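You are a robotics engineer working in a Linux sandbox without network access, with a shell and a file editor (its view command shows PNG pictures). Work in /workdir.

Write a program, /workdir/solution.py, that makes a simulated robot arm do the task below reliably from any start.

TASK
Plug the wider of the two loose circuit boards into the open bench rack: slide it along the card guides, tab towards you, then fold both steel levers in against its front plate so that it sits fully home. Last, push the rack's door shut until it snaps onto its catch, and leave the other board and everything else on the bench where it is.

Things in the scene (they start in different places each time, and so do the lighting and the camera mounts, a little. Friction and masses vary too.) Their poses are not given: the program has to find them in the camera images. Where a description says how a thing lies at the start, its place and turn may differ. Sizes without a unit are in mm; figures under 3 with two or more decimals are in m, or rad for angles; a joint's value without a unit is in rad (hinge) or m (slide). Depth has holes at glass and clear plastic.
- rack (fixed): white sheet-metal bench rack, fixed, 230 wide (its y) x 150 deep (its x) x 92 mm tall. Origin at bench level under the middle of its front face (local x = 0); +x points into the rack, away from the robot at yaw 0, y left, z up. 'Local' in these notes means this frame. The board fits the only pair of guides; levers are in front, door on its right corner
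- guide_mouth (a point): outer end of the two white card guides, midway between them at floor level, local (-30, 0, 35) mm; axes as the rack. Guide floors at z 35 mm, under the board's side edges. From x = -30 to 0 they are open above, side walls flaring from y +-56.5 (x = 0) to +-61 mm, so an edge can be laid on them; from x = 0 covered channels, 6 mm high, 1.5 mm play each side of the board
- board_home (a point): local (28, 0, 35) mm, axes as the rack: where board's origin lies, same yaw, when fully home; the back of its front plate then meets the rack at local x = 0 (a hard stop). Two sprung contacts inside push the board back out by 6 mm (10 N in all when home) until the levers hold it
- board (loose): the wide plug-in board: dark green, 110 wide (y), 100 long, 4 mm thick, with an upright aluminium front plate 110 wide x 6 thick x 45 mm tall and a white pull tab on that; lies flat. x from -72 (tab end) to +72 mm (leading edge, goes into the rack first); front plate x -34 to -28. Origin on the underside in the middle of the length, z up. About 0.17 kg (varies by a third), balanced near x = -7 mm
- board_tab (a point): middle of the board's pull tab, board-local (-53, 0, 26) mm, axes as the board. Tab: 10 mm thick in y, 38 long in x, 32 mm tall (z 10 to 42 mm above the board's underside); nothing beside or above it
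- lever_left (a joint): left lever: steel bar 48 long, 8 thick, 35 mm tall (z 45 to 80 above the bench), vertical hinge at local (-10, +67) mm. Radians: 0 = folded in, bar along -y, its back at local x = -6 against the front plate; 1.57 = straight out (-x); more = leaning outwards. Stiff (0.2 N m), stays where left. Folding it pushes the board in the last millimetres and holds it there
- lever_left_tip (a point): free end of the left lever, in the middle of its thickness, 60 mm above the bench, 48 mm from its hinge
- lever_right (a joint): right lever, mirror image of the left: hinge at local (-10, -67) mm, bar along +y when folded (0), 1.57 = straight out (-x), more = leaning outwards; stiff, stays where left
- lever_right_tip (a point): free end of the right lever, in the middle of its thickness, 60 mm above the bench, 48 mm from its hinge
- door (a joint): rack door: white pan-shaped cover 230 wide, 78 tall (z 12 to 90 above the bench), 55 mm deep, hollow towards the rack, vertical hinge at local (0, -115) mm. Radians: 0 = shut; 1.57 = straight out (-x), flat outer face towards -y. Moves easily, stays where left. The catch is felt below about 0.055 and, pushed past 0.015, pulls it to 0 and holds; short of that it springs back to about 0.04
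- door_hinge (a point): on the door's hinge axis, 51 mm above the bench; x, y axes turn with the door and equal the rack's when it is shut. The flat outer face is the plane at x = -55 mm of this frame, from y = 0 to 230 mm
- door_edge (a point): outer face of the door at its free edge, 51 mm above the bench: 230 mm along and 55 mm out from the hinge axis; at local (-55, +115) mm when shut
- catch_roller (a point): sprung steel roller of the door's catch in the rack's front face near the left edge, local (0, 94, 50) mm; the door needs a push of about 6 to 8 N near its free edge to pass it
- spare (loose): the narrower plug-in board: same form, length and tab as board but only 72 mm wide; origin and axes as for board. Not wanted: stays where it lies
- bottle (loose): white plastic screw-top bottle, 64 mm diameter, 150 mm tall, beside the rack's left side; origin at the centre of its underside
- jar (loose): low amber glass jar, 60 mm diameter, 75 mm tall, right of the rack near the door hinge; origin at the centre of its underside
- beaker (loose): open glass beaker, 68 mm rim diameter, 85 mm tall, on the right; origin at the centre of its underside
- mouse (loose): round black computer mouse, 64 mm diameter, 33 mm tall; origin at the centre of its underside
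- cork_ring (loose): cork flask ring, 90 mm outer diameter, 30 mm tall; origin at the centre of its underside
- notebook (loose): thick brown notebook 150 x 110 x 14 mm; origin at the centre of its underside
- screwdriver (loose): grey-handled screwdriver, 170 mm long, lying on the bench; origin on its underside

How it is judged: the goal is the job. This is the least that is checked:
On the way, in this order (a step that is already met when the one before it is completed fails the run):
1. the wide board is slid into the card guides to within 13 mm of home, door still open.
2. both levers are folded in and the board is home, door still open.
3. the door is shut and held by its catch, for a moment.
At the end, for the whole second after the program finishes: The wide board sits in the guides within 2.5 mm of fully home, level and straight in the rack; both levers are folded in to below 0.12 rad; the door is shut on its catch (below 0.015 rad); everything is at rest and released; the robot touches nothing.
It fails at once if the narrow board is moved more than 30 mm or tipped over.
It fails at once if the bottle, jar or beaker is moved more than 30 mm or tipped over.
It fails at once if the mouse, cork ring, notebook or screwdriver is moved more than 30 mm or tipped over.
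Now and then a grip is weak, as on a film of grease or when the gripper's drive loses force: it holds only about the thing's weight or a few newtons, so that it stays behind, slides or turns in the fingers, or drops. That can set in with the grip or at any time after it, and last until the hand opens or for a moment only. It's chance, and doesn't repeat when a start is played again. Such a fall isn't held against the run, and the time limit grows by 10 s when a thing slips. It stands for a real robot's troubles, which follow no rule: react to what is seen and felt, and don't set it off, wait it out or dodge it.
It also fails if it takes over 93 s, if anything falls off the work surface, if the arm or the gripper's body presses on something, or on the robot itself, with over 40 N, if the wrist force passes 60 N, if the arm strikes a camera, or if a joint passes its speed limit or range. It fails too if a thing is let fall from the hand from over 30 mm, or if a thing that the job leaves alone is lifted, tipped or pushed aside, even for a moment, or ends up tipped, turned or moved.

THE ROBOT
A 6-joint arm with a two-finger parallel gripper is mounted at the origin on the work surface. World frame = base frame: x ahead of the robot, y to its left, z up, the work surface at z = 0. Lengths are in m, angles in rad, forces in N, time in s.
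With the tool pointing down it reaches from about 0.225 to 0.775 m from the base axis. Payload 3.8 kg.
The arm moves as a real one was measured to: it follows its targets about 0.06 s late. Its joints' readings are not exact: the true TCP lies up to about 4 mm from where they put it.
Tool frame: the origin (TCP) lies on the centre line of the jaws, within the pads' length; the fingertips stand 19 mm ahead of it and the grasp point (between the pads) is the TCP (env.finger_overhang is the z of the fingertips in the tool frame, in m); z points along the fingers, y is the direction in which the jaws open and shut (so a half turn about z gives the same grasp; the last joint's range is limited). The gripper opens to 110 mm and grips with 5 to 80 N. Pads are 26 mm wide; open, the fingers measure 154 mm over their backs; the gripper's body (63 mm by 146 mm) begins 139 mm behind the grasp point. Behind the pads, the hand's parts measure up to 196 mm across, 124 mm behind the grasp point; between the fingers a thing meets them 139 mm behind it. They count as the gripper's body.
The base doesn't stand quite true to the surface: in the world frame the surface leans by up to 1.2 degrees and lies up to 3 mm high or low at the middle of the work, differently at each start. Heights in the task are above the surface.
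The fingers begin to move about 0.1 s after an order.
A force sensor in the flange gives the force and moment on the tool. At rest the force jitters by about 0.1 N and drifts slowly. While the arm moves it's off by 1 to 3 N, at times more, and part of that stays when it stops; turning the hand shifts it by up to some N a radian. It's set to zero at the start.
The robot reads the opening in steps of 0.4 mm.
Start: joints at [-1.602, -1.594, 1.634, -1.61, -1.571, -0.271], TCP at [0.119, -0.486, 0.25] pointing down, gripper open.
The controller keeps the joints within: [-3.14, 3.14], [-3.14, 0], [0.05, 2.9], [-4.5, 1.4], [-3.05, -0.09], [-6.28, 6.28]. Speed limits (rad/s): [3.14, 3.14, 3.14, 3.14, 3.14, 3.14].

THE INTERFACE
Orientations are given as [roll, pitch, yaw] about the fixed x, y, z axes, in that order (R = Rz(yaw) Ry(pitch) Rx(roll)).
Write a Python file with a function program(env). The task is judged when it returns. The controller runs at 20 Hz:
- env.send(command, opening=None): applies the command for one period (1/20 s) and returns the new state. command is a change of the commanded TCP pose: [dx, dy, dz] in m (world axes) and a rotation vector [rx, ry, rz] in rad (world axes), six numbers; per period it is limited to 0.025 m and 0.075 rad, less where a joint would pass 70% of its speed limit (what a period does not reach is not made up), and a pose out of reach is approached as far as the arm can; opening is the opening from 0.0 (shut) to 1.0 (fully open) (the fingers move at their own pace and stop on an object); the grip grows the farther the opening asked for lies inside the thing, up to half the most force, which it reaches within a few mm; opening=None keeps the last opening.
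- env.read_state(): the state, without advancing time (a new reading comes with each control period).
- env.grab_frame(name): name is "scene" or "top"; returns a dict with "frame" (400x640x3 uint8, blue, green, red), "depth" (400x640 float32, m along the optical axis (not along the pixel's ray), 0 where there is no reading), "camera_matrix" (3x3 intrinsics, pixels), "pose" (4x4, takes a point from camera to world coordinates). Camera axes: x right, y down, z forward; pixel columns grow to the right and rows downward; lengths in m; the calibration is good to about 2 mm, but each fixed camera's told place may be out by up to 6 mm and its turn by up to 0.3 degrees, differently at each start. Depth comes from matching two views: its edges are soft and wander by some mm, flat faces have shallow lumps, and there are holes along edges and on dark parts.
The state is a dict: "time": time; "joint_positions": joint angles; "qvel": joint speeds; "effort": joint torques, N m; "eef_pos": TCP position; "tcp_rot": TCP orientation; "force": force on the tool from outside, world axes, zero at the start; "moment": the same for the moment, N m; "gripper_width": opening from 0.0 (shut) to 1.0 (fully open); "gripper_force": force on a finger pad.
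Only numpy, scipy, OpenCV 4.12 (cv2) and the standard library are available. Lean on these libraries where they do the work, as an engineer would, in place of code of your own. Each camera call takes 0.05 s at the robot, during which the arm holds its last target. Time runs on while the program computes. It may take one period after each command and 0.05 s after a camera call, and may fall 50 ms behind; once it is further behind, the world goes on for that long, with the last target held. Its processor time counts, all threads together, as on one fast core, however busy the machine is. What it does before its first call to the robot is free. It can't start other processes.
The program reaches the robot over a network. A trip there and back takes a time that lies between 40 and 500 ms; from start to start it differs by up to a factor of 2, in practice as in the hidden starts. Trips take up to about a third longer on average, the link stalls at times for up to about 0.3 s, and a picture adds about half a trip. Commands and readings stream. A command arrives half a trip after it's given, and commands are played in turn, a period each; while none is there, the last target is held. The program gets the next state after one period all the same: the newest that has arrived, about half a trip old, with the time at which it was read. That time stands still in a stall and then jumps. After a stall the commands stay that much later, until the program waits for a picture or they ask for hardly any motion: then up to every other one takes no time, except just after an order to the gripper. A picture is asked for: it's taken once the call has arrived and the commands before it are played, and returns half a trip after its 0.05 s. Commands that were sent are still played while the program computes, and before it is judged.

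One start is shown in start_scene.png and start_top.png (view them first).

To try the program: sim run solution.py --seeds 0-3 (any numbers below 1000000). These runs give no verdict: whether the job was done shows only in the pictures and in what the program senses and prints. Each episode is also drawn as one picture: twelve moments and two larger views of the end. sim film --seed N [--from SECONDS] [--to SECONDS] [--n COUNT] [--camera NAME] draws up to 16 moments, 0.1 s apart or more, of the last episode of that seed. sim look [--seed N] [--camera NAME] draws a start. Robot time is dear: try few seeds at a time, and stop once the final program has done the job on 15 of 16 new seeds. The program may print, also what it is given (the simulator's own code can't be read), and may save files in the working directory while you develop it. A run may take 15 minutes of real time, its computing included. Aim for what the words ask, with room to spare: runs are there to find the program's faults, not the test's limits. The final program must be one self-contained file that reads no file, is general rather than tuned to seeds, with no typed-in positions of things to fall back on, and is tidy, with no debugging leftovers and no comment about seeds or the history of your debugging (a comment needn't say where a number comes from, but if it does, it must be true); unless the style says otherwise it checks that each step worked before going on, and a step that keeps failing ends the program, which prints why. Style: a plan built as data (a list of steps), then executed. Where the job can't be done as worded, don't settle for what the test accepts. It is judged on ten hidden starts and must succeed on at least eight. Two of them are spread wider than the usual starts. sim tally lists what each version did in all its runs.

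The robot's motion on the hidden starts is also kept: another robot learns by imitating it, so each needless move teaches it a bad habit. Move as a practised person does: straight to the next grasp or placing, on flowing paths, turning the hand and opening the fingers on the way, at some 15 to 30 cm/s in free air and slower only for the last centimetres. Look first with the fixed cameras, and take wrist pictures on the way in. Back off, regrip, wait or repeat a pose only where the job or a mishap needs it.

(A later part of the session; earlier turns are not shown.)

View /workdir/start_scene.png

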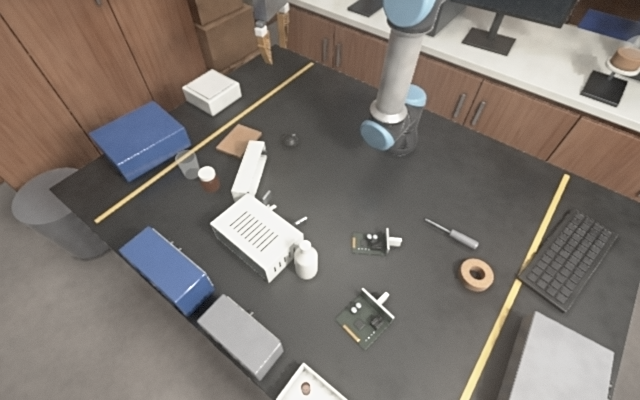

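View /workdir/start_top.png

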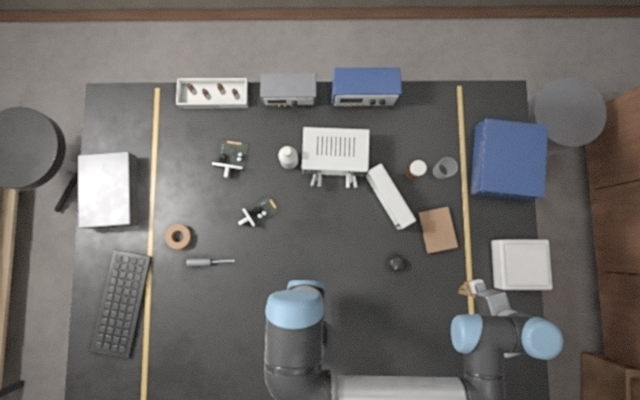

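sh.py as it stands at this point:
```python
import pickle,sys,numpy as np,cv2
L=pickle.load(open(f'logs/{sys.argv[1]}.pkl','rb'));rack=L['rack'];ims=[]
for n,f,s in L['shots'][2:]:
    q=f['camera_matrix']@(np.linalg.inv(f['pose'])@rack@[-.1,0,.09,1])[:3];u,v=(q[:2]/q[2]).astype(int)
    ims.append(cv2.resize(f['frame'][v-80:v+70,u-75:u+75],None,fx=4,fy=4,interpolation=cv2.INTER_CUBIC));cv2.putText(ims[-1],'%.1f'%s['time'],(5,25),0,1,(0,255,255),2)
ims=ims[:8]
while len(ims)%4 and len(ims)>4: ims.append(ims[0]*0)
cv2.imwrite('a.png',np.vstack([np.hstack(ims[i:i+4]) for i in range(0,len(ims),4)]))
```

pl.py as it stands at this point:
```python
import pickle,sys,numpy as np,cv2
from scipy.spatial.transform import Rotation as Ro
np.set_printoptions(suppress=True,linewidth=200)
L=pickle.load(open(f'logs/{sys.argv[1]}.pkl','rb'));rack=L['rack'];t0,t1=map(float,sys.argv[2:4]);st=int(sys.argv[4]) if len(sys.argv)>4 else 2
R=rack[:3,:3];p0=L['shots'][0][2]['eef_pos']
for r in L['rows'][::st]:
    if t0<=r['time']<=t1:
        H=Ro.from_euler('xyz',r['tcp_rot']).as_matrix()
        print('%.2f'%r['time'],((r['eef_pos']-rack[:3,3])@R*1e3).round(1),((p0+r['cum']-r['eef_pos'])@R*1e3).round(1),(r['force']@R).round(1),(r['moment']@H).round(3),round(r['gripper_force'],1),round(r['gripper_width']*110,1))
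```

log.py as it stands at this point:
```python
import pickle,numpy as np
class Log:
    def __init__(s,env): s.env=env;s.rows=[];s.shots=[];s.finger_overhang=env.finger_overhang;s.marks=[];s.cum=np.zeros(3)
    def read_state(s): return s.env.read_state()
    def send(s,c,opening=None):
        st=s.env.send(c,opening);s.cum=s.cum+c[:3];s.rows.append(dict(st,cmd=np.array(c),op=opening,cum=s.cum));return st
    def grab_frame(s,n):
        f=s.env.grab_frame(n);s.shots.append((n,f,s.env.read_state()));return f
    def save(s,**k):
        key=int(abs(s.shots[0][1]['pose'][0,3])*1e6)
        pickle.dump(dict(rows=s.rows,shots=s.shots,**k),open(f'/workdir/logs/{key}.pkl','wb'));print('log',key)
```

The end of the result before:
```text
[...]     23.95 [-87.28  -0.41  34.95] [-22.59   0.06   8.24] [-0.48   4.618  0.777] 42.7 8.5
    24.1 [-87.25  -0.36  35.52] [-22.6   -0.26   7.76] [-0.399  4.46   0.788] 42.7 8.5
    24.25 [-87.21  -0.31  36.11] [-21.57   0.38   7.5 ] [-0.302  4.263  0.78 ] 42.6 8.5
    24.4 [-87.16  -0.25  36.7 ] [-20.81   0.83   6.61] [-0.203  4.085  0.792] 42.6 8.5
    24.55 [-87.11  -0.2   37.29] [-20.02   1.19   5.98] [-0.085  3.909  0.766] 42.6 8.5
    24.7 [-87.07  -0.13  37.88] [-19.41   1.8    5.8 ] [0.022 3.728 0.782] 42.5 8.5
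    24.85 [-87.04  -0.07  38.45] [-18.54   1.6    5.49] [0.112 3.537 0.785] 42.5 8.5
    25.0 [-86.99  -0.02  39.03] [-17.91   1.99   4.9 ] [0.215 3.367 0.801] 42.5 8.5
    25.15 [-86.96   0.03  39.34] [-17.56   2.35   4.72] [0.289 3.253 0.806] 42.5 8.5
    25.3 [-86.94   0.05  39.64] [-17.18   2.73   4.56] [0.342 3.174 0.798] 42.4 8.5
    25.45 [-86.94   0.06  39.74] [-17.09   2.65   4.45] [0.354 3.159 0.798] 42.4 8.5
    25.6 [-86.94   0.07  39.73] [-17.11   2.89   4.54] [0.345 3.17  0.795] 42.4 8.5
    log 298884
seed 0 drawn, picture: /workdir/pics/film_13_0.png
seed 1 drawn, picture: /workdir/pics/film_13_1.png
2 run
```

```bash
cd /workdir; python3 sh.py 293708; cp a.png b.png;  python3 sh.py 298884; python3 -c "
import cv2,numpy as np;cv2.imwrite('a.png',np.vstack([cv2.imread('b.png'),cv2.imread('a.png')]))"; python3 pl.py 298884 4.5 21 5;echo; python3 pl.py 293708 4.5 11 3
```

View /workdir/a.png

View /workdir/pics/film_13_1.png

```text
4.74 [110.2 273.4  57.9] [  0.1  -0.  -11.2] [ 2.9  1.8 -0.9] [-0.031 -0.055  0.046] 0.0 40.2
4.99 [110.4 273.4  41.8] [-0.  -0.  -7.6] [1.8 1.5 0.5] [-0.03  -0.051  0.036] 0.0 40.2
5.24 [110.2 273.4  31. ] [ 0.2 -0.   0. ] [ 2.1  2.4 -0.8] [-0.038 -0.061  0.053] 0.0 40.2
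5.49 [110.3 273.4  31. ] [ 0. -0.  0.] [2.5 2.1 0.1] [-0.035 -0.034  0.078] 40.0 7.8
5.74 [110.3 273.4  31. ] [ 0. -0.  0.] [2.2 2.2 0.3] [-0.016 -0.038  0.066] 40.0 7.8
5.99 [110.3 273.4  31. ] [ 0. -0. -0.] [2.  2.2 0.2] [-0.011 -0.03   0.066] 40.0 7.8
6.24 [110.3 273.4  31. ] [ 0. -0.  0.] [2.3 2.  0.3] [-0.009 -0.042  0.074] 40.0 7.8
6.49 [110.1 273.4  31.8] [ 0.2  0.  13. ] [ 2.3  1.6 -3.5] [-0.036 -0.125  0.047] 40.0 7.8
6.74 [110.  273.3  60.6] [-2.4 -1.4 24.7] [ 2.   1.  -2.2] [-0.052 -0.172  0.049] 40.0 7.8
6.99 [100.4 268.2  90.7] [-21.2 -10.6   0.3] [ 3.6  2.7 -1. ] [-0.251 -0.166  0.065] 40.0 7.8
7.24 [ 62.6 249.2  90.8] [-25.8 -13.5   0.2] [ 2.4  2.7 -3.1] [-0.025 -0.152  0.054] 40.0 7.8
7.49 [ 21.  227.2  90.8] [-24.5 -13.4   0.2] [ 3.2  4.  -1.4] [-0.038 -0.141  0.085] 40.0 7.8
7.74 [-18.5 205.4  90.9] [-23.  -13.3   0.1] [ 2.4  4.7 -0.6] [-0.012 -0.139  0.083] 40.0 7.8
7.99 [-55.6 183.8  90.9] [-21.3 -13.2   0.1] [ 2.2  7.2 -1. ] [ 0.001 -0.124  0.114] 40.0 7.8
8.24 [-89.9 162.5  90.9] [-19.5 -13.    0.1] [ 1.2  8.3 -2.6] [-0.003 -0.133  0.134] 40.0 7.8
8.49 [-121.   141.5   90.9] [-17.3 -12.7   0.1] [ 1.3  8.8 -2.8] [ 0.013 -0.127  0.127] 40.0 7.8
8.74 [-148.6  121.    90.9] [-14.9 -12.4   0.1] [-0.4  8.8 -2.6] [ 0.005 -0.107  0.111] 40.0 7.8
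8.99 [-172.1  101.    90.9] [-12.1 -12.    0.1] [-2.1  9.2 -2.4] [ 0.018 -0.103  0.118] 40.0 7.8
9.24 [-191.1   81.8   90.9] [ -9.1 -11.5   0.1] [-3.   9.4 -1.8] [-0.013 -0.098  0.106] 40.0 7.8
9.49 [-205.    63.5   90.9] [ -5.9 -10.8   0.1] [-5.   9.1 -2.9] [-0.013 -0.109  0.067] 40.0 7.8
9.74 [-213.6   46.3   90.9] [ -2.4 -10.1   0.1] [-5.7  7.1 -1.5] [-0.019 -0.096  0.059] 40.0 7.8
9.98 [-216.5   30.8   90.8] [ 1.3 -9.8  0.2] [-6.5  6.6 -2.5] [-0.025 -0.116  0.03 ] 40.0 7.8
10.24 [-213.4   15.8   90.9] [ 4.8 -8.1  0.1] [-7.   4.5 -1.3] [-0.04  -0.106  0.015] 40.0 7.8
10.49 [-205.8    4.1   90.8] [ 3.2 -3.5  0.2] [-6.1  2.7 -2.2] [-0.06  -0.046 -0.03 ] 40.0 7.8
10.74 [-202.2    0.1   90.8] [ 0.2 -0.1  0.2] [-6.2  2.4 -2.1] [-0.04  -0.043 -0.022] 40.0 7.8
11.57 [-202.1    0.1   90.8] [ 0.7 -0.2 -0.1] [-6.4  2.5 -2.3] [-0.019 -0.1   -0.028] 40.0 7.8
11.82 [-200.9   -0.2   90.4] [ 1.1 -0.3 -0.2] [-6.8  3.3 -1.9] [-0.026 -0.09  -0.003] 40.0 7.8
12.07 [-199.3   -0.5   89.7] [ 1.1 -0.3 -0.2] [-6.5  4.2 -2.6] [-0.012 -0.07   0.016] 40.0 7.8
12.32 [-197.7   -0.8   89.1] [ 1.1 -0.3 -0.2] [-6.6  4.4 -2.3] [-0.017 -0.078  0.022] 40.0 7.8
12.57 [-196.1   -1.2   88.4] [ 1.1 -0.3 -0.2] [-6.8  6.1 -1.5] [-0.007 -0.081  0.037] 40.0 7.8
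12.82 [-194.5   -1.5   87.8] [ 1.1 -0.3 -0.2] [-6.5  6.6 -1.8] [ 0.007 -0.082  0.048] 40.0 7.8
13.07 [-192.9   -1.9   87.1] [ 1.1 -0.3 -0.2] [-6.2  7.9 -2. ] [ 0.012 -0.098  0.072] 40.0 7.8
13.32 [-191.4   -2.2   86.5] [ 1.1 -0.3 -0.2] [-5.   8.3 -2.3] [ 0.004 -0.093  0.083] 40.0 7.8
13.57 [-189.7   -2.6   85.8] [ 1.1 -0.3 -0.2] [-5.3  8.2 -2.1] [ 0.017 -0.099  0.1  ] 40.0 7.8
13.82 [-188.1   -2.9   85.2] [ 1.1 -0.3 -0.2] [-3.6  8.9 -2.9] [ 0.021 -0.092  0.121] 40.0 7.8
14.07 [-186.5   -3.2   84.6] [ 1.1 -0.3 -0.2] [-3.2  9.4 -1.9] [ 0.013 -0.095  0.134] 40.0 7.8
14.32 [-184.9   -3.6   83.9] [ 1.1 -0.3 -0.2] [-2.8  9.6 -1.8] [ 0.019 -0.106  0.119] 40.0 7.8
14.57 [-183.3   -3.9   83.3] [ 1.1 -0.3 -0.2] [-1.7  9.9 -2.1] [ 0.015 -0.137  0.137] 40.0 7.8
14.82 [-181.7   -4.3   82.6] [ 1.1 -0.3 -0.2] [-0.6  8.9 -1.8] [ 0.016 -0.138  0.134] 40.0 7.8
15.07 [-180.1   -4.6   82. ] [ 1.1 -0.3 -0.3] [ 0.4  8.6 -1.8] [ 0.022 -0.121  0.13 ] 40.0 7.8
15.32 [-178.5   -5.    81.3] [ 1.1 -0.3 -0.2] [ 0.9  8.1 -2.6] [ 0.009 -0.14   0.134] 40.0 7.8
15.57 [-176.9   -5.3   80.7] [ 1.1 -0.3 -0.3] [ 0.9  7.8 -2.3] [ 0.006 -0.14   0.121] 40.0 7.8
15.82 [-175.4   -5.7   80.1] [ 1.1 -0.3 -0.3] [ 1.8  7.4 -2.5] [ 0.001 -0.152  0.125] 40.0 7.8
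16.07 [-173.7   -6.    79.4] [ 1.1 -0.3 -0.3] [ 1.9  5.8 -2.5] [ 0.001 -0.15   0.113] 40.0 7.8
16.32 [-172.2   -6.4   78.8] [ 1.1 -0.3 -0.3] [ 2.9  5.8 -2. ] [-0.012 -0.151  0.109] 40.0 7.8
16.57 [-170.6   -6.7   78.1] [ 1.1 -0.3 -0.3] [ 2.8  5.  -2.2] [-0.024 -0.14   0.088] 40.0 7.8
16.82 [-169.    -7.1   77.5] [ 1.1 -0.3 -0.3] [ 2.5  4.2 -2.6] [-0.022 -0.149  0.08 ] 40.0 7.8
17.07 [-167.4   -7.4   76.9] [ 1.1 -0.3 -0.3] [ 2.4  2.8 -2.5] [-0.027 -0.14   0.07 ] 40.0 7.8
17.32 [-165.8   -7.8   76.2] [ 1.1 -0.3 -0.3] [ 2.  2. -3.] [-0.022 -0.148  0.049] 40.0 7.8
17.57 [-164.2   -8.1   75.6] [ 1.1 -0.3 -0.3] [ 1.5  1.7 -2.3] [-0.038 -0.148  0.028] 40.0 7.8
17.82 [-162.6   -8.5   74.9] [ 1.1 -0.3 -0.3] [ 1.4  1.2 -2.1] [-0.052 -0.134  0.013] 40.0 7.8
18.07 [-161.    -8.8   74.3] [ 1.1 -0.3 -0.3] [ 0.7  0.9 -1.5] [-0.047 -0.131 -0.003] 40.0 7.8
18.32 [-159.4   -9.2   73.6] [ 1.1 -0.3 -0.3] [-0.4 -0.  -1.9] [-0.062 -0.109 -0.006] 40.0 7.8
18.57 [-157.8   -9.5   73. ] [ 1.1 -0.3 -0.3] [-1.5 -0.3 -2.4] [-0.051 -0.121 -0.005] 40.0 7.8
18.82 [-156.2   -9.9   72.3] [ 1.1 -0.3 -0.3] [-1.9 -0.5 -1.7] [-0.038 -0.106 -0.012] 40.0 7.8
19.07 [-154.6  -10.2   71.7] [ 1.1 -0.3 -0.3] [-3.2 -0.8 -2.3] [-0.052 -0.115 -0.013] 40.0 7.8
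19.32 [-153.   -10.4   71.1] [ 1.  -0.4 -0.3] [-5.5 -0.4  2.2] [ 0.339 -0.094 -0.189] 40.1 7.8
19.57 [-151.3  -11.    70.6] [ 1.  -0.2 -0.5] [-5.7  0.2  1.1] [ 0.138 -0.114 -0.086] 40.0 7.8
19.82 [-149.7  -11.3   69.9] [ 1.  -0.2 -0.4] [-6.4  0.3  1.7] [ 0.21  -0.122 -0.116] 40.0 7.8
20.07 [-148.1  -11.6   69.3] [ 1.  -0.2 -0.5] [-8.6  1.7  2.6] [ 0.381 -0.16  -0.164] 40.0 7.8
20.32 [-146.6  -12.    68.7] [ 0.8 -0.2 -0.4] [-11.2   2.8   4.2] [ 0.688 -1.075 -0.377] 40.4 7.8
20.57 [-146.6  -12.1   68. ] [ 1.  -0.1  0.3] [-18.3   2.5   5.3] [ 0.439 -3.382 -0.831] 42.6 8.5
20.82 [-146.6  -12.1   67.9] [ 1.  -0.1  0.3] [-18.2   2.5   5.6] [ 0.437 -3.399 -0.833] 42.7 8.5

4.52 [-169.9  327.7  128.8] [  6.7  27.5 -14.1] [ 6.5 -3.2 -0.4] [-0.225  0.157  0.029] 0.0 40.2
4.67 [-163.3  354.7  115.2] [  2.    8.4 -21.3] [ 6.9 -3.3 -0.2] [-0.145  0.269  0.031] 0.0 40.2
4.82 [-161.3  363.2   94.3] [  0.2   0.5 -22.8] [ 6.9 -3.9 -0.1] [-0.261  0.125  0.047] 0.0 40.2
4.97 [-161.2  363.7   72. ] [  0.   -0.1 -19.6] [ 6.7 -4.4  0.6] [-0.313  0.033  0.029] 0.0 40.2
5.12 [-161.4  363.5   52.7] [ 0.2  0.1 -8.5] [ 5.9 -4.5 -1.4] [-0.32   0.019  0.019] 0.0 40.2
5.27 [-161.2  363.7   44.3] [ 0.  -0.  -7.6] [ 7.1 -4.8  0.4] [-0.322  0.04   0.031] 0.0 40.2
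5.42 [-161.2  363.7   36.9] [ 0.  -0.  -5.9] [ 6.3 -4.2 -0.2] [-0.318  0.036  0.026] 0.0 40.2
5.57 [-161.3  363.6   31. ] [0.1 0.1 0. ] [ 6.5 -4.6 -0.5] [-0.33   0.033  0.03 ] 0.0 40.2
5.72 [-161.2  363.7   30.9] [0. 0. 0.] [ 6.3 -3.7 -0.4] [-0.499  0.093  0.039] 1.3 17.1
5.87 [-161.1  363.7   31.1] [-0.1  0.  -0.1] [ 6.7 -4.2  0.9] [-0.491 -0.01   0.031] 40.0 7.8
6.02 [-161.1  363.7   31.1] [-0.1  0.  -0.1] [ 6.6 -4.1  0.7] [-0.483 -0.01   0.042] 40.0 7.8
6.17 [-161.1  363.7   31.1] [-0.1  0.  -0.1] [ 6.4 -4.3  0.8] [-0.489 -0.011  0.042] 40.0 7.8
6.32 [-161.1  363.7   31.1] [-0.1  0.  -0.1] [ 6.8 -4.3  0.6] [-0.473 -0.005  0.041] 40.0 7.8
6.47 [-161.1  363.7   31.1] [-0.1  0.  -0.1] [ 6.8 -4.1  0.1] [-0.45   0.156  0.004] 34.8 7.8
6.62 [-161.1  363.7   31. ] [-0.1 -0.  -0. ] [ 6.9 -3.8  0. ] [-0.453  0.17   0.026] 33.3 7.8
6.77 [-161.2  363.7   31.1] [-0.   0.   7.6] [ 6.7 -4.3 -1.4] [-0.381  0.105  0.009] 33.3 7.8
6.92 [-161.4  363.4   38.1] [ 0.3  0.3 23.7] [ 5.8 -4.5 -2.3] [-0.339  0.028  0.03 ] 33.3 7.8
7.07 [-161.4  363.5   60.5] [-2.1 -2.1 24.6] [ 6.2 -4.3 -2.1] [-0.311  0.154  0.025] 40.0 7.8
7.22 [-163.3  361.6   84.7] [-13.8 -13.2   6.3] [ 7.3 -2.7 -0.4] [-0.344  0.382  0.044] 40.0 7.8
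7.37 [-176.5  348.8   91.1] [-24.2 -24.3  -0.1] [ 7.7 -2.6 -1.2] [-0.308  0.345  0.034] 40.0 7.8
7.52 [-200.1  325.1   90.8] [-25.7 -28.4   0.2] [ 6.6 -3.1 -1.8] [-0.271  0.168  0.021] 40.0 7.8
7.67 [-225.2  297.4   90.9] [-22.9 -28.7   0.1] [ 5.  -2.6 -2.6] [-0.23   0.098  0.034] 40.0 7.8
7.82 [-247.7  269.4   90.9] [-19.6 -28.8   0.1] [ 5.5 -1.7 -1.9] [-0.208  0.058  0.018] 40.0 7.8
7.97 [-266.9  241.2   90.9] [-15.7 -28.5   0.1] [ 4.7 -1.6 -1.4] [-0.173  0.044  0.024] 40.0 7.8
8.12 [-282.4  213.4   90.9] [-11.3 -27.8   0.1] [ 3.4 -1.  -1.3] [-0.111  0.018  0.006] 40.0 7.8
8.27 [-293.6  186.2   90.9] [ -6.7 -26.6   0.1] [ 3.3 -0.4 -1.8] [-0.074  0.015  0.004] 40.0 7.8
8.42 [-300.2  160.2   90.9] [ -2.  -25.1   0.1] [ 1.6 -0.5 -1.1] [-0.02   0.017 -0.002] 40.0 7.8
8.57 [-302.2  135.7   90.9] [  2.4 -23.3   0.1] [ 1.7 -0.2 -2.3] [0.007 0.009 0.   ] 40.0 7.8
8.72 [-299.9  113.    90.9] [  6.4 -21.4   0.1] [ 0.2 -0.1 -0.7] [ 0.042  0.041 -0.004] 40.0 7.8
8.87 [-293.8   92.1   91. ] [  9.8 -19.6   0. ] [-1.9  0.1 -2.5] [ 0.064  0.053 -0.002] 40.0 7.8
9.02 [-284.3   72.9   90.9] [ 12.8 -17.8   0.1] [-3.  -0.3 -1.4] [0.123 0.099 0.013] 40.0 7.8
9.17 [-272.    55.6   90.9] [ 15.2 -16.2   0.1] [-3.4 -0.8 -1.8] [0.15  0.136 0.007] 40.0 7.8
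9.32 [-257.3   39.8   90.9] [ 17.3 -14.8   0.1] [-4.7 -1.1 -1.9] [0.177 0.18  0.023] 40.0 7.8
9.47 [-240.5   25.4   90.9] [ 18.6 -13.1   0.1] [-5.1 -2.7 -1.5] [0.188 0.212 0.032] 40.0 7.8
9.62 [-222.6   12.6   90.9] [14.  -8.6  0.1] [-4.5 -3.2 -1.2] [0.231 0.127 0.033] 40.0 7.8
9.77 [-209.     4.1   90.8] [ 6.6 -3.8  0.2] [-6.6 -3.8 -1.4] [0.264 0.181 0.048] 40.0 7.8
9.92 [-202.7    0.3   90.9] [ 0.7 -0.3  0.1] [-6.4 -4.3 -1.4] [0.26  0.181 0.049] 40.0 7.8
10.62 [-202.1    0.    90.9] [ 1.  -0.1  0. ] [-7.  -4.3 -1.3] [0.205 0.3   0.05 ] 40.0 7.8
10.78 [-201.    -0.    90.7] [11.  -0.7 -1. ] [-8.1 -4.4 -1.2] [0.195 0.474 0.06 ] 40.0 7.8
10.93 [-190.4   -0.6   89.6] [20.9 -1.3 -2.3] [-7.8 -4.6 -2. ] [0.18  0.494 0.054] 40.0 7.8
```

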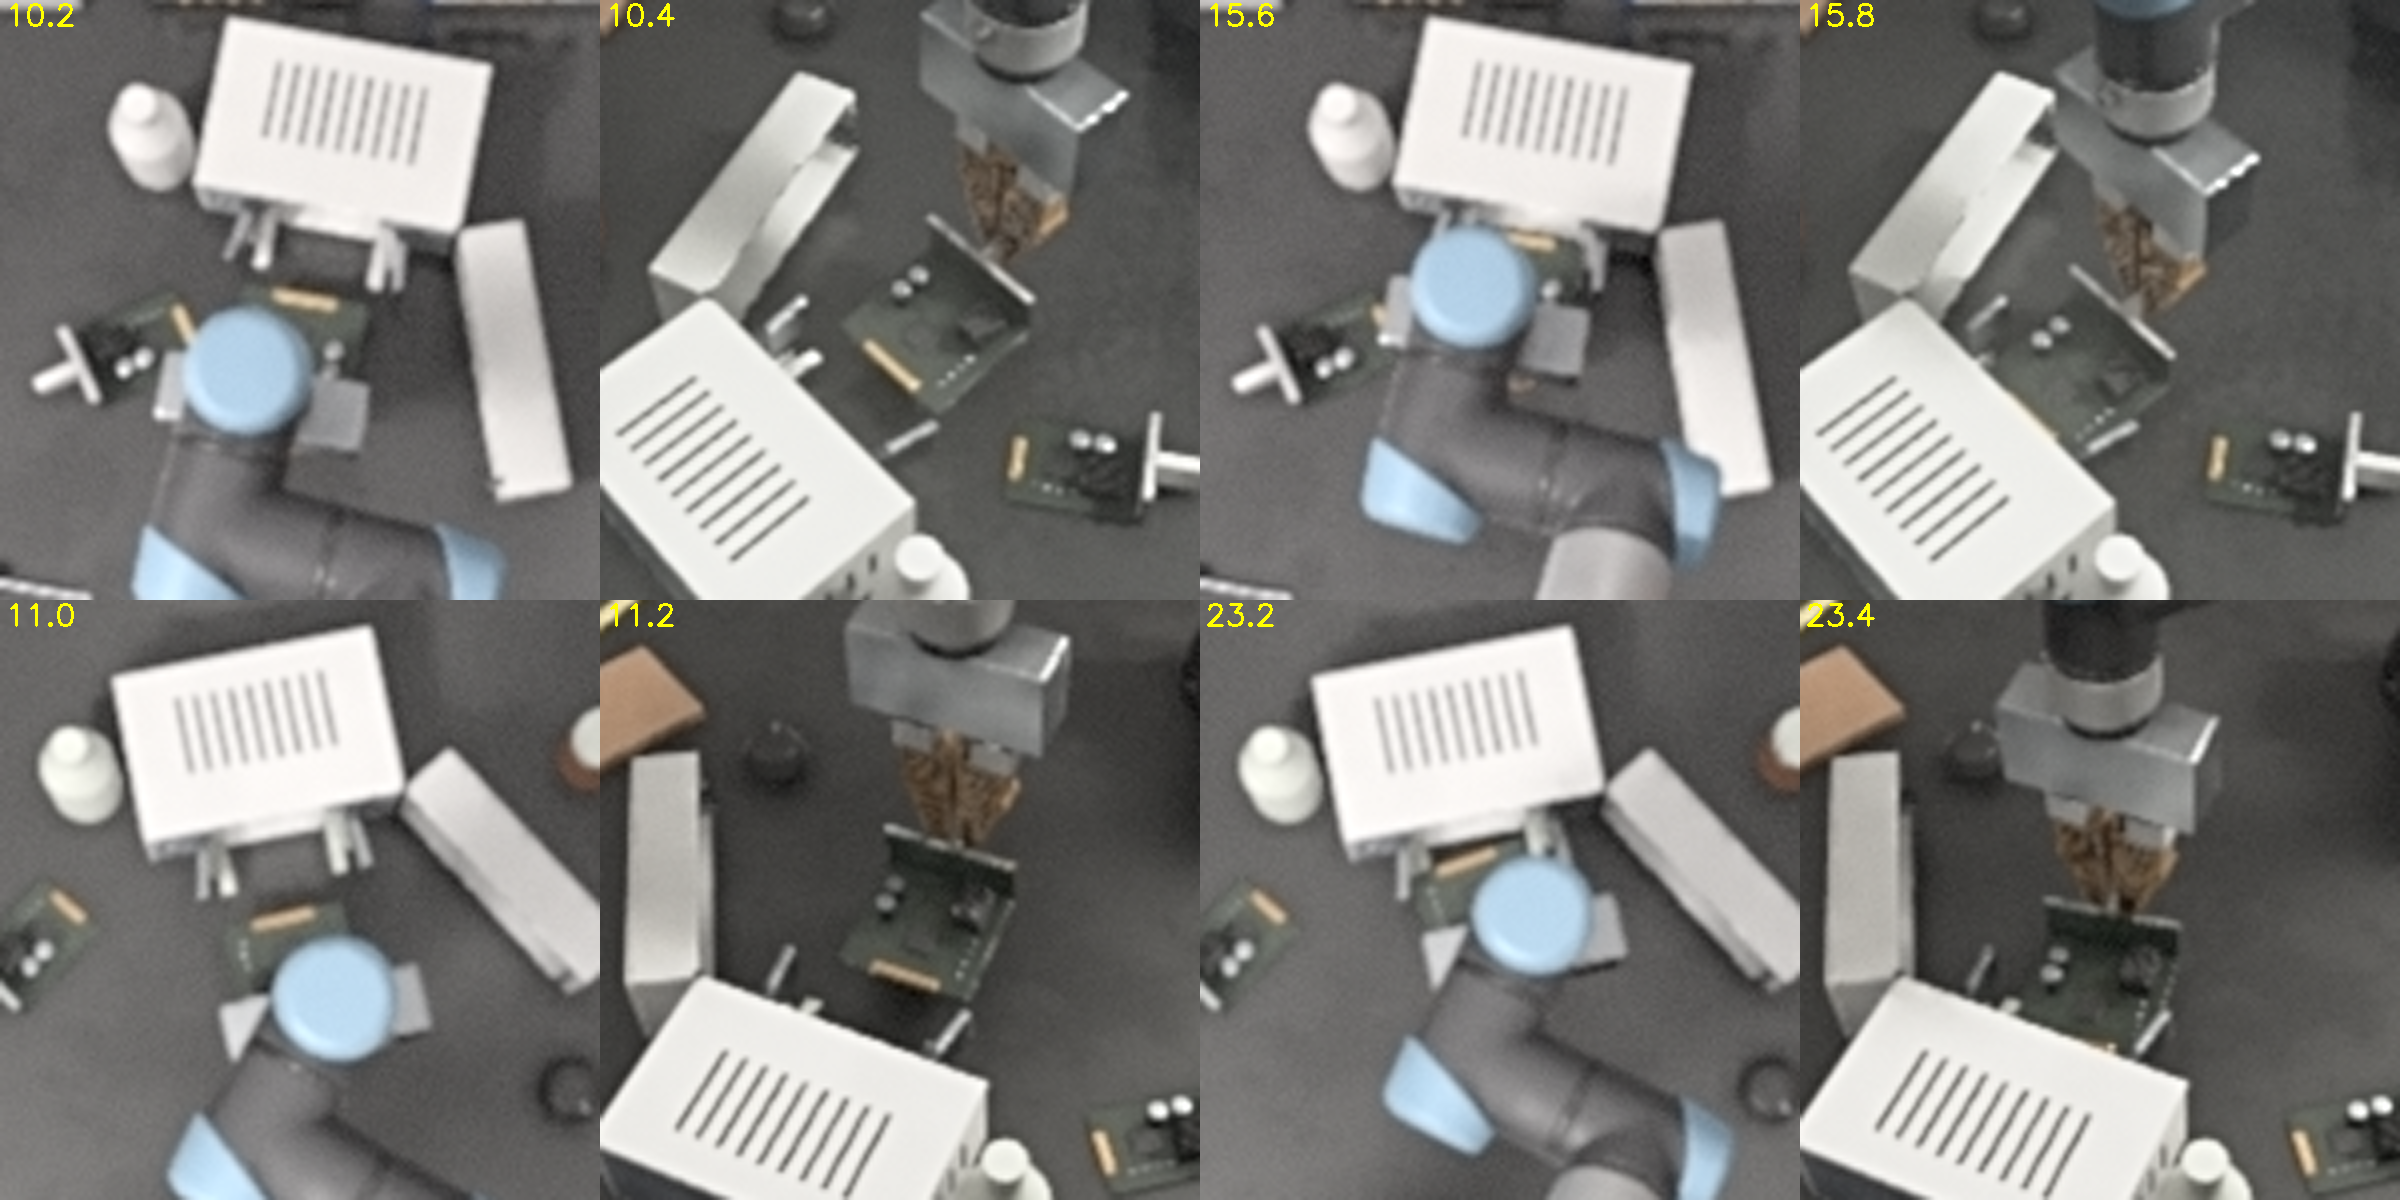

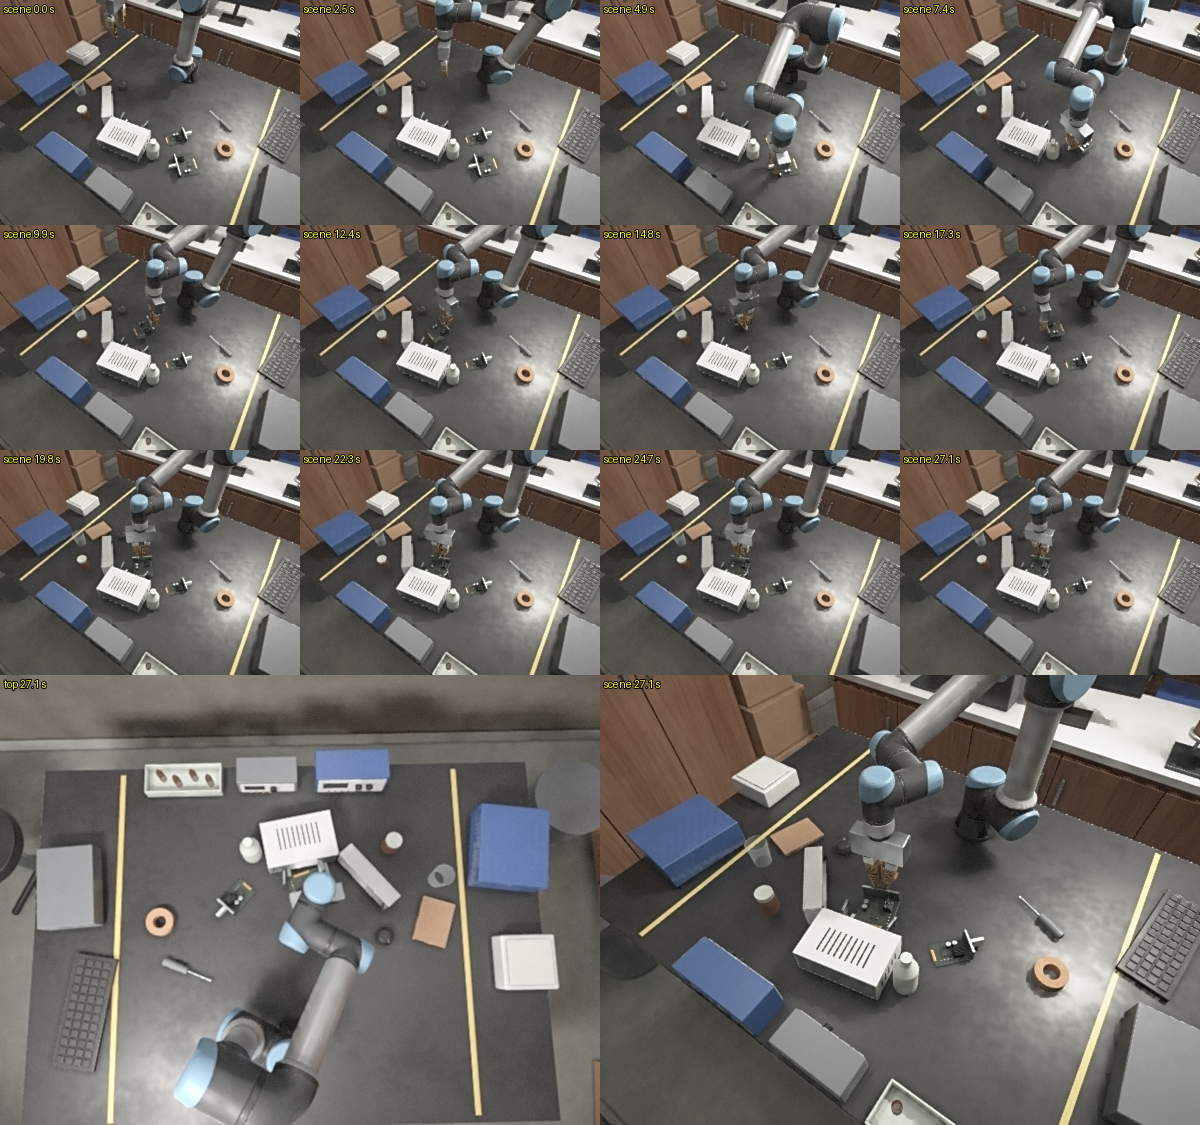

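```bash
cd /workdir; cat > t3.py <<'E'
exec(open('p_head.py').read()+open('p_vis.py').read())
import pickle,sys
np.set_printoptions(suppress=True,precision=4,linewidth=200)
def draw(v,parts,ctr,r=45,k=8):
    u,w=v.project(np.array(ctr)).astype(int)
    im=cv2.resize((255*(v.image[w-r:w+r,u-r:u+r]/255)**.8).astype(np.uint8),None,fx=k,fy=k,interpolation=cv2.INTER_CUBIC)
    s=Sketch(v,parts)
    for p,f in zip(parts,s.facing):
        cv2.polylines(im,list(((v.project(p[f])-[u-r-.5,w-r-.5])*k).astype(np.int32)),True,(0,0,255),1)
    return im
if __name__=='__main__':
  rows=[]
  for key in sys.argv[1:]:
    L=pickle.load(open(f'logs/{key}.pkl','rb'));rack=L['rack']
    for i in (2,4):
        vs=[View(s[1],c) for s,c in zip(L['shots'][i:i+2],L['cams'])]; st=L['shots'][i+1][2]
        H=inv(rack)@pose(*st['eef_pos'],*st['tcp_rot'][::-1])@pose(roll=np.pi)
        if H[0,0]<0:H=H@pose(yaw=np.pi)
        e=coords(H@inv(pose(-.058,0,.031)));h=coords(H)
        m=fit(vs,board_model,e,[.01,.01,.01,.1,.1,.1]);m=fit(vs,board_model,m,[.01,.01,.01,.1,.1,.1])
        hm=lambda *p:placed(pose(*p),HAND)
        g=fit(vs,hm,h,[.01,.01,.01,.1,.001,.001])
        print(key,e,'\n  board',m-e,'\n  hand',g-h, '\n grip pt',apply(pose(*m),[-.058,0,.031])-h[:3])
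        if i==2: rows.append(np.hstack([draw(v,board_model(*m),m[:3],36,7) for v in vs]+[draw(v,hm(*g),g[:3]+[0,0,.18],42,6) for v in vs]))
  cv2.imwrite('a.png',np.vstack(rows))
E
python3 t3.py 293708 298884 272394
```

View /workdir/a.png

```text
293708 [-0.1442  0.      0.0598 -0.      0.0005  0.    ] 
  board [-0.      0.0034 -0.0131  0.0306  0.004  -0.0078] 
  hand [ 0.0001  0.0031 -0.0014  0.0079 -0.0001 -0.0003] 
 grip pt [ 0.0001  0.0019 -0.0129]
293708 [-0.0857 -0.0036  0.0426  0.     -0.0004 -0.0001] 
  board [-0.0037 -0.0034  0.0181  0.0498  0.254  -0.2926] 
  hand [ 0.0009  0.0035 -0.0007  0.0028 -0.0002 -0.0001] 
 grip pt [0.0052 0.0031 0.0304]
298884 [-0.1442  0.0001  0.0598 -0.      0.0004  0.0003] 
  board [ 0.0025  0.0137  0.0025  0.0363 -0.0338  0.0031] 
  hand [ 0.0015  0.0071 -0.0012  0.0119  0.0001 -0.0001] 
 grip pt [0.0015 0.0115 0.0005]
298884 [-0.089  -0.0126  0.0313  0.0001  0.0034 -0.0009] 
  board [ 0.0151  0.0085  0.0255  0.0811 -0.1396 -0.1116] 
  hand [ 0.0017  0.0073 -0.0031  0.0172 -0.     -0.0002] 
 grip pt [0.0112 0.007  0.0169]
272394 [-0.1441  0.0001  0.0498 -0.      0.0004  0.0002] 
  board [-0.0002  0.0032 -0.0047  0.0208  0.1126  0.0147] 
  hand [ 0.0037  0.0005 -0.0004  0.014  -0.0002 -0.    ] 
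 grip pt [0.0036 0.0016 0.0016]
272394 [-0.0859 -0.001   0.05    0.      0.001   0.0004] 
  board [ 0.0029 -0.0101 -0.0153  0.2475 -0.2845 -0.2795] 
  hand [ 0.0042  0.0022  0.0005  0.0032 -0.0002 -0.0003] 
 grip pt [-0.0033 -0.0175 -0.034 ]
```

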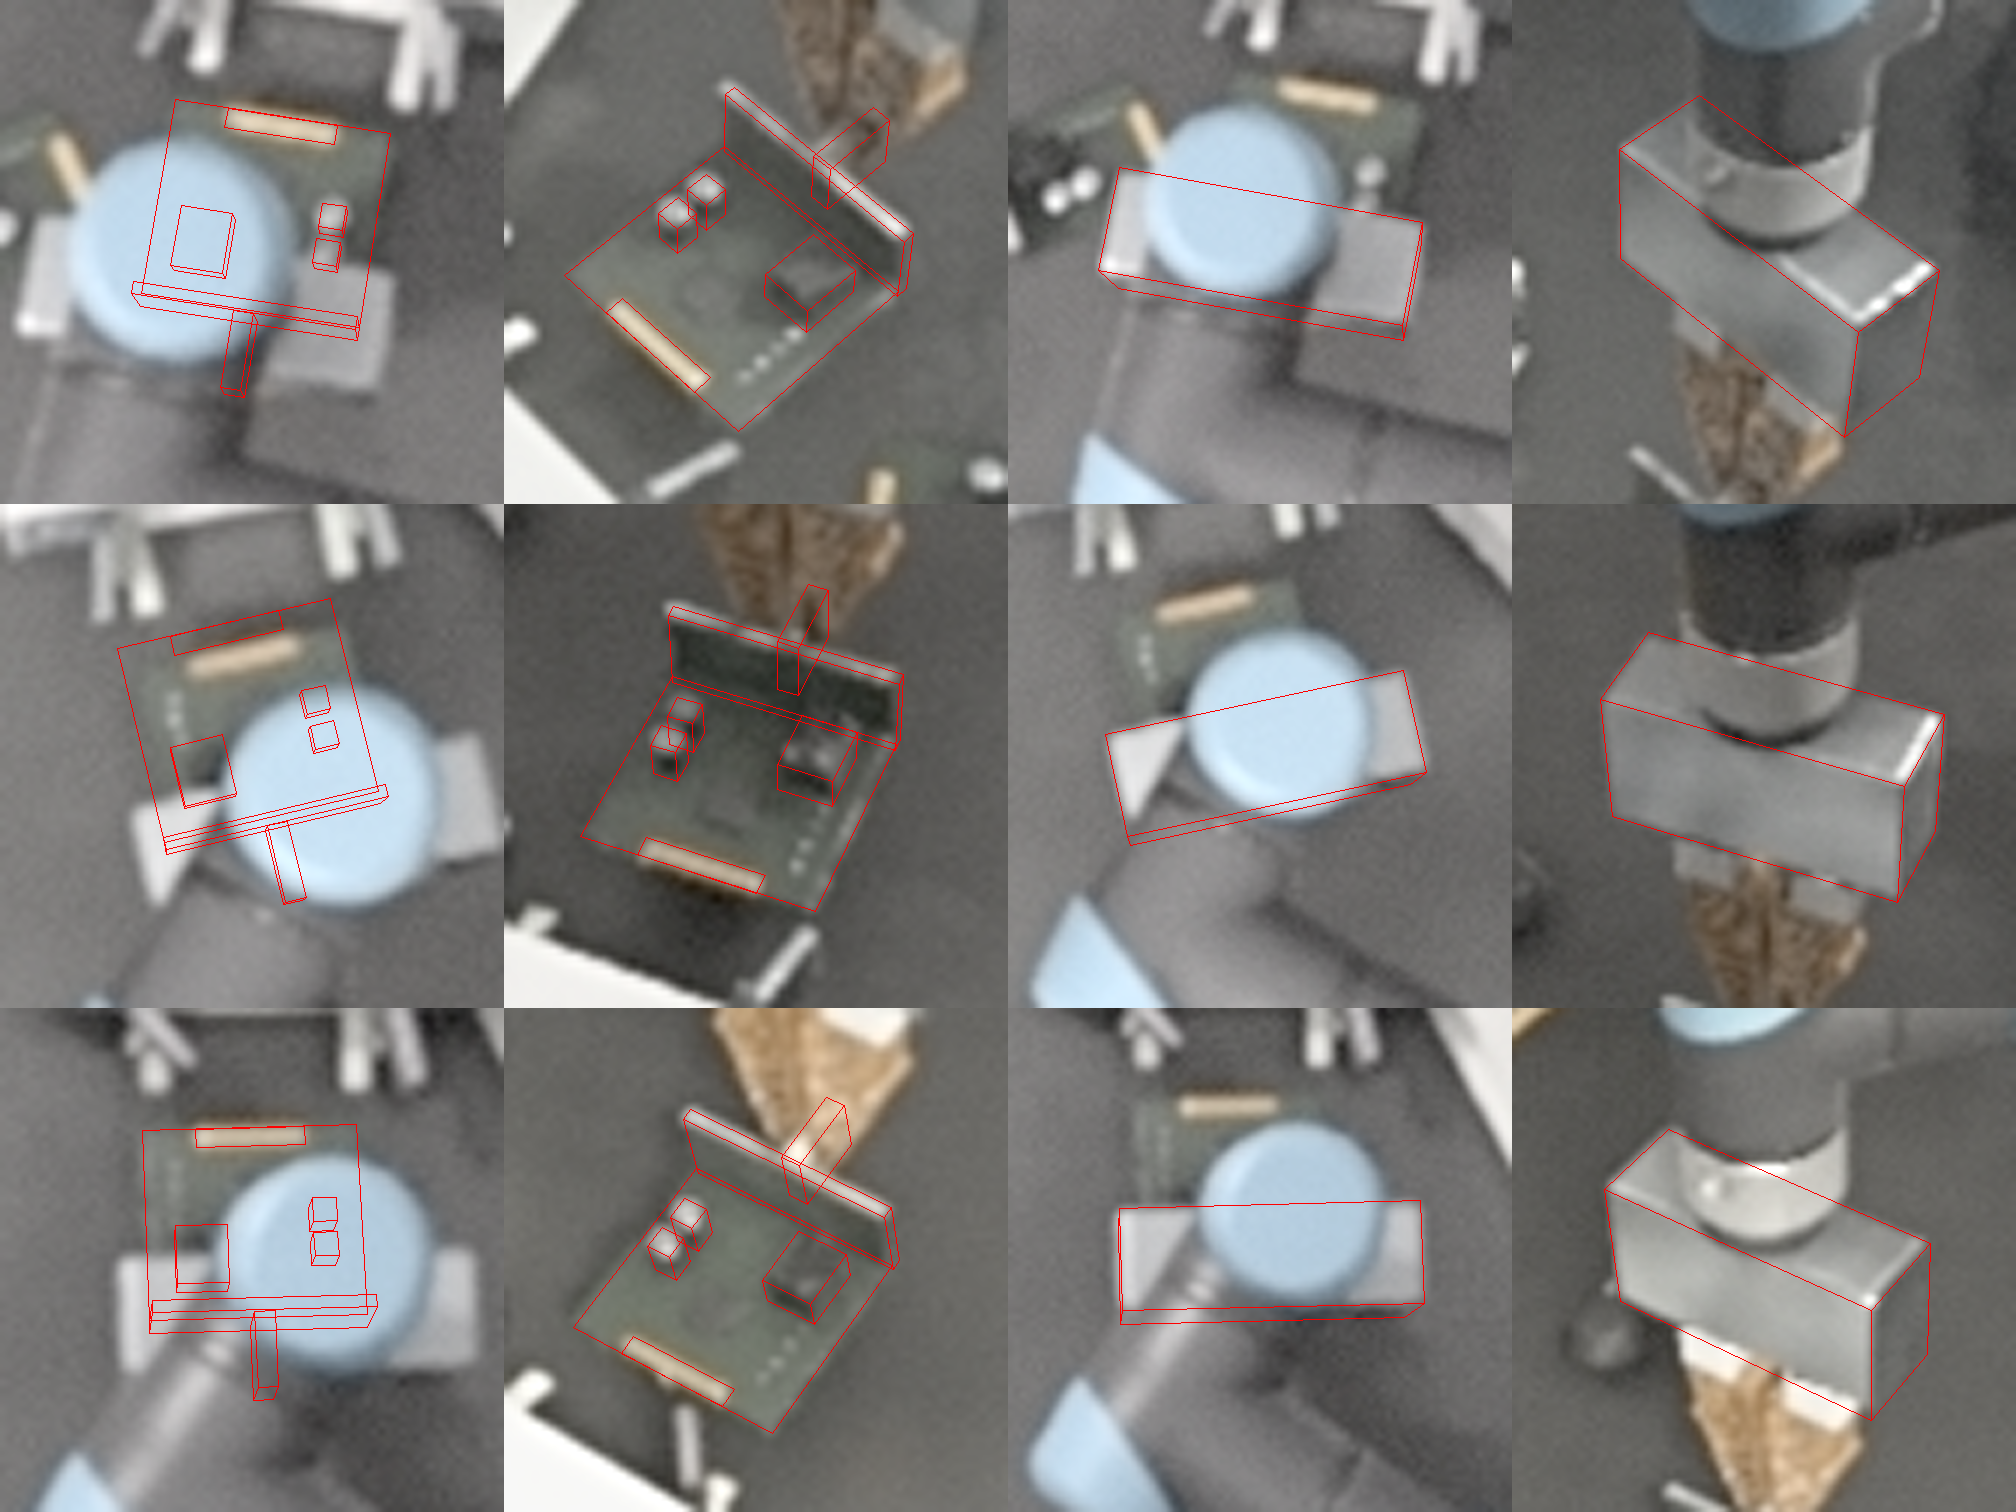

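```bash
cd /workdir; cat > t4.py <<'E'
from t3 import *
def plane(v,T):
    P=apply(inv(T),v.points[np.isfinite(v.height)])
    x,y,z=P.T; m=(x>-20e-3)&(x<.066)&(abs(y)<.048)&((x>.035)|((y>-.02)&(y<.008)))&(abs(z)<.04)
    P=P[m];A=np.c_[P[:,:2],np.ones(len(P))];k=np.ones(len(P),bool)
    for b in(.008,.005,.004):
        c=np.linalg.lstsq(A[k],P[k,2],rcond=None)[0];k=abs(A@c-P[:,2])<b
    return T@pose(z=c[2]-.004,pitch=-c[0],roll=c[1]),k.sum()
if __name__=='__main__':
 rows=[]
 for key in sys.argv[1:]:
    L=pickle.load(open(f'logs/{key}.pkl','rb'));rack=L['rack'];i=2
    vs=[View(s[1],c) for s,c in zip(L['shots'][i:i+2],L['cams'])]; st=L['shots'][i+1][2]
    H=inv(rack)@pose(*st['eef_pos'],*st['tcp_rot'][::-1])@pose(roll=np.pi)
    if H[0,0]<0:H=H@pose(yaw=np.pi)
    h=coords(H);g=fit(vs,lambda *p:placed(pose(*p),HAND),h,[.01,.01,.01,.1,.001,.001])
    T=pose(*g)@inv(pose(-.058,0,.031));e=coords(T)
    T,n=plane(vs[1],T);print(key,n,coords(T)-e)
    m=fit(vs,board_model,coords(T),[.01,.01,.01,.1,.1,.1]);print('   ',m-e,coords(inv(pose(*m))@pose(*g)))
    rows.append(np.vstack([draw(v,board_model(*m),m[:3],36,7) for v in vs]))
 cv2.imwrite('a.png',np.hstack(rows))
E
python3 t4.py 293708 298884 272394
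```

View /workdir/a.png

```text
293708 383 [-0.     -0.     -0.003  -0.      0.1052 -0.008 ]
    [-0.0001 -0.     -0.0114  0.0217  0.0097 -0.0053] [-0.0583  0.0011  0.0419 -0.0218 -0.0096  0.0055]
298884 299 [-0.      0.     -0.0053  0.      0.1022  0.0539]
    [ 0.0027  0.0041 -0.0041  0.0101  0.1418  0.0223] [-0.0652 -0.0029  0.0263 -0.007  -0.142  -0.0211]
272394 322 [-0.      0.     -0.0019  0.      0.0993  0.0072]
    [-0.004   0.0018 -0.0045  0.0077  0.1094  0.0128] [-0.0576 -0.001   0.0294 -0.0064 -0.1095 -0.012 ]
```

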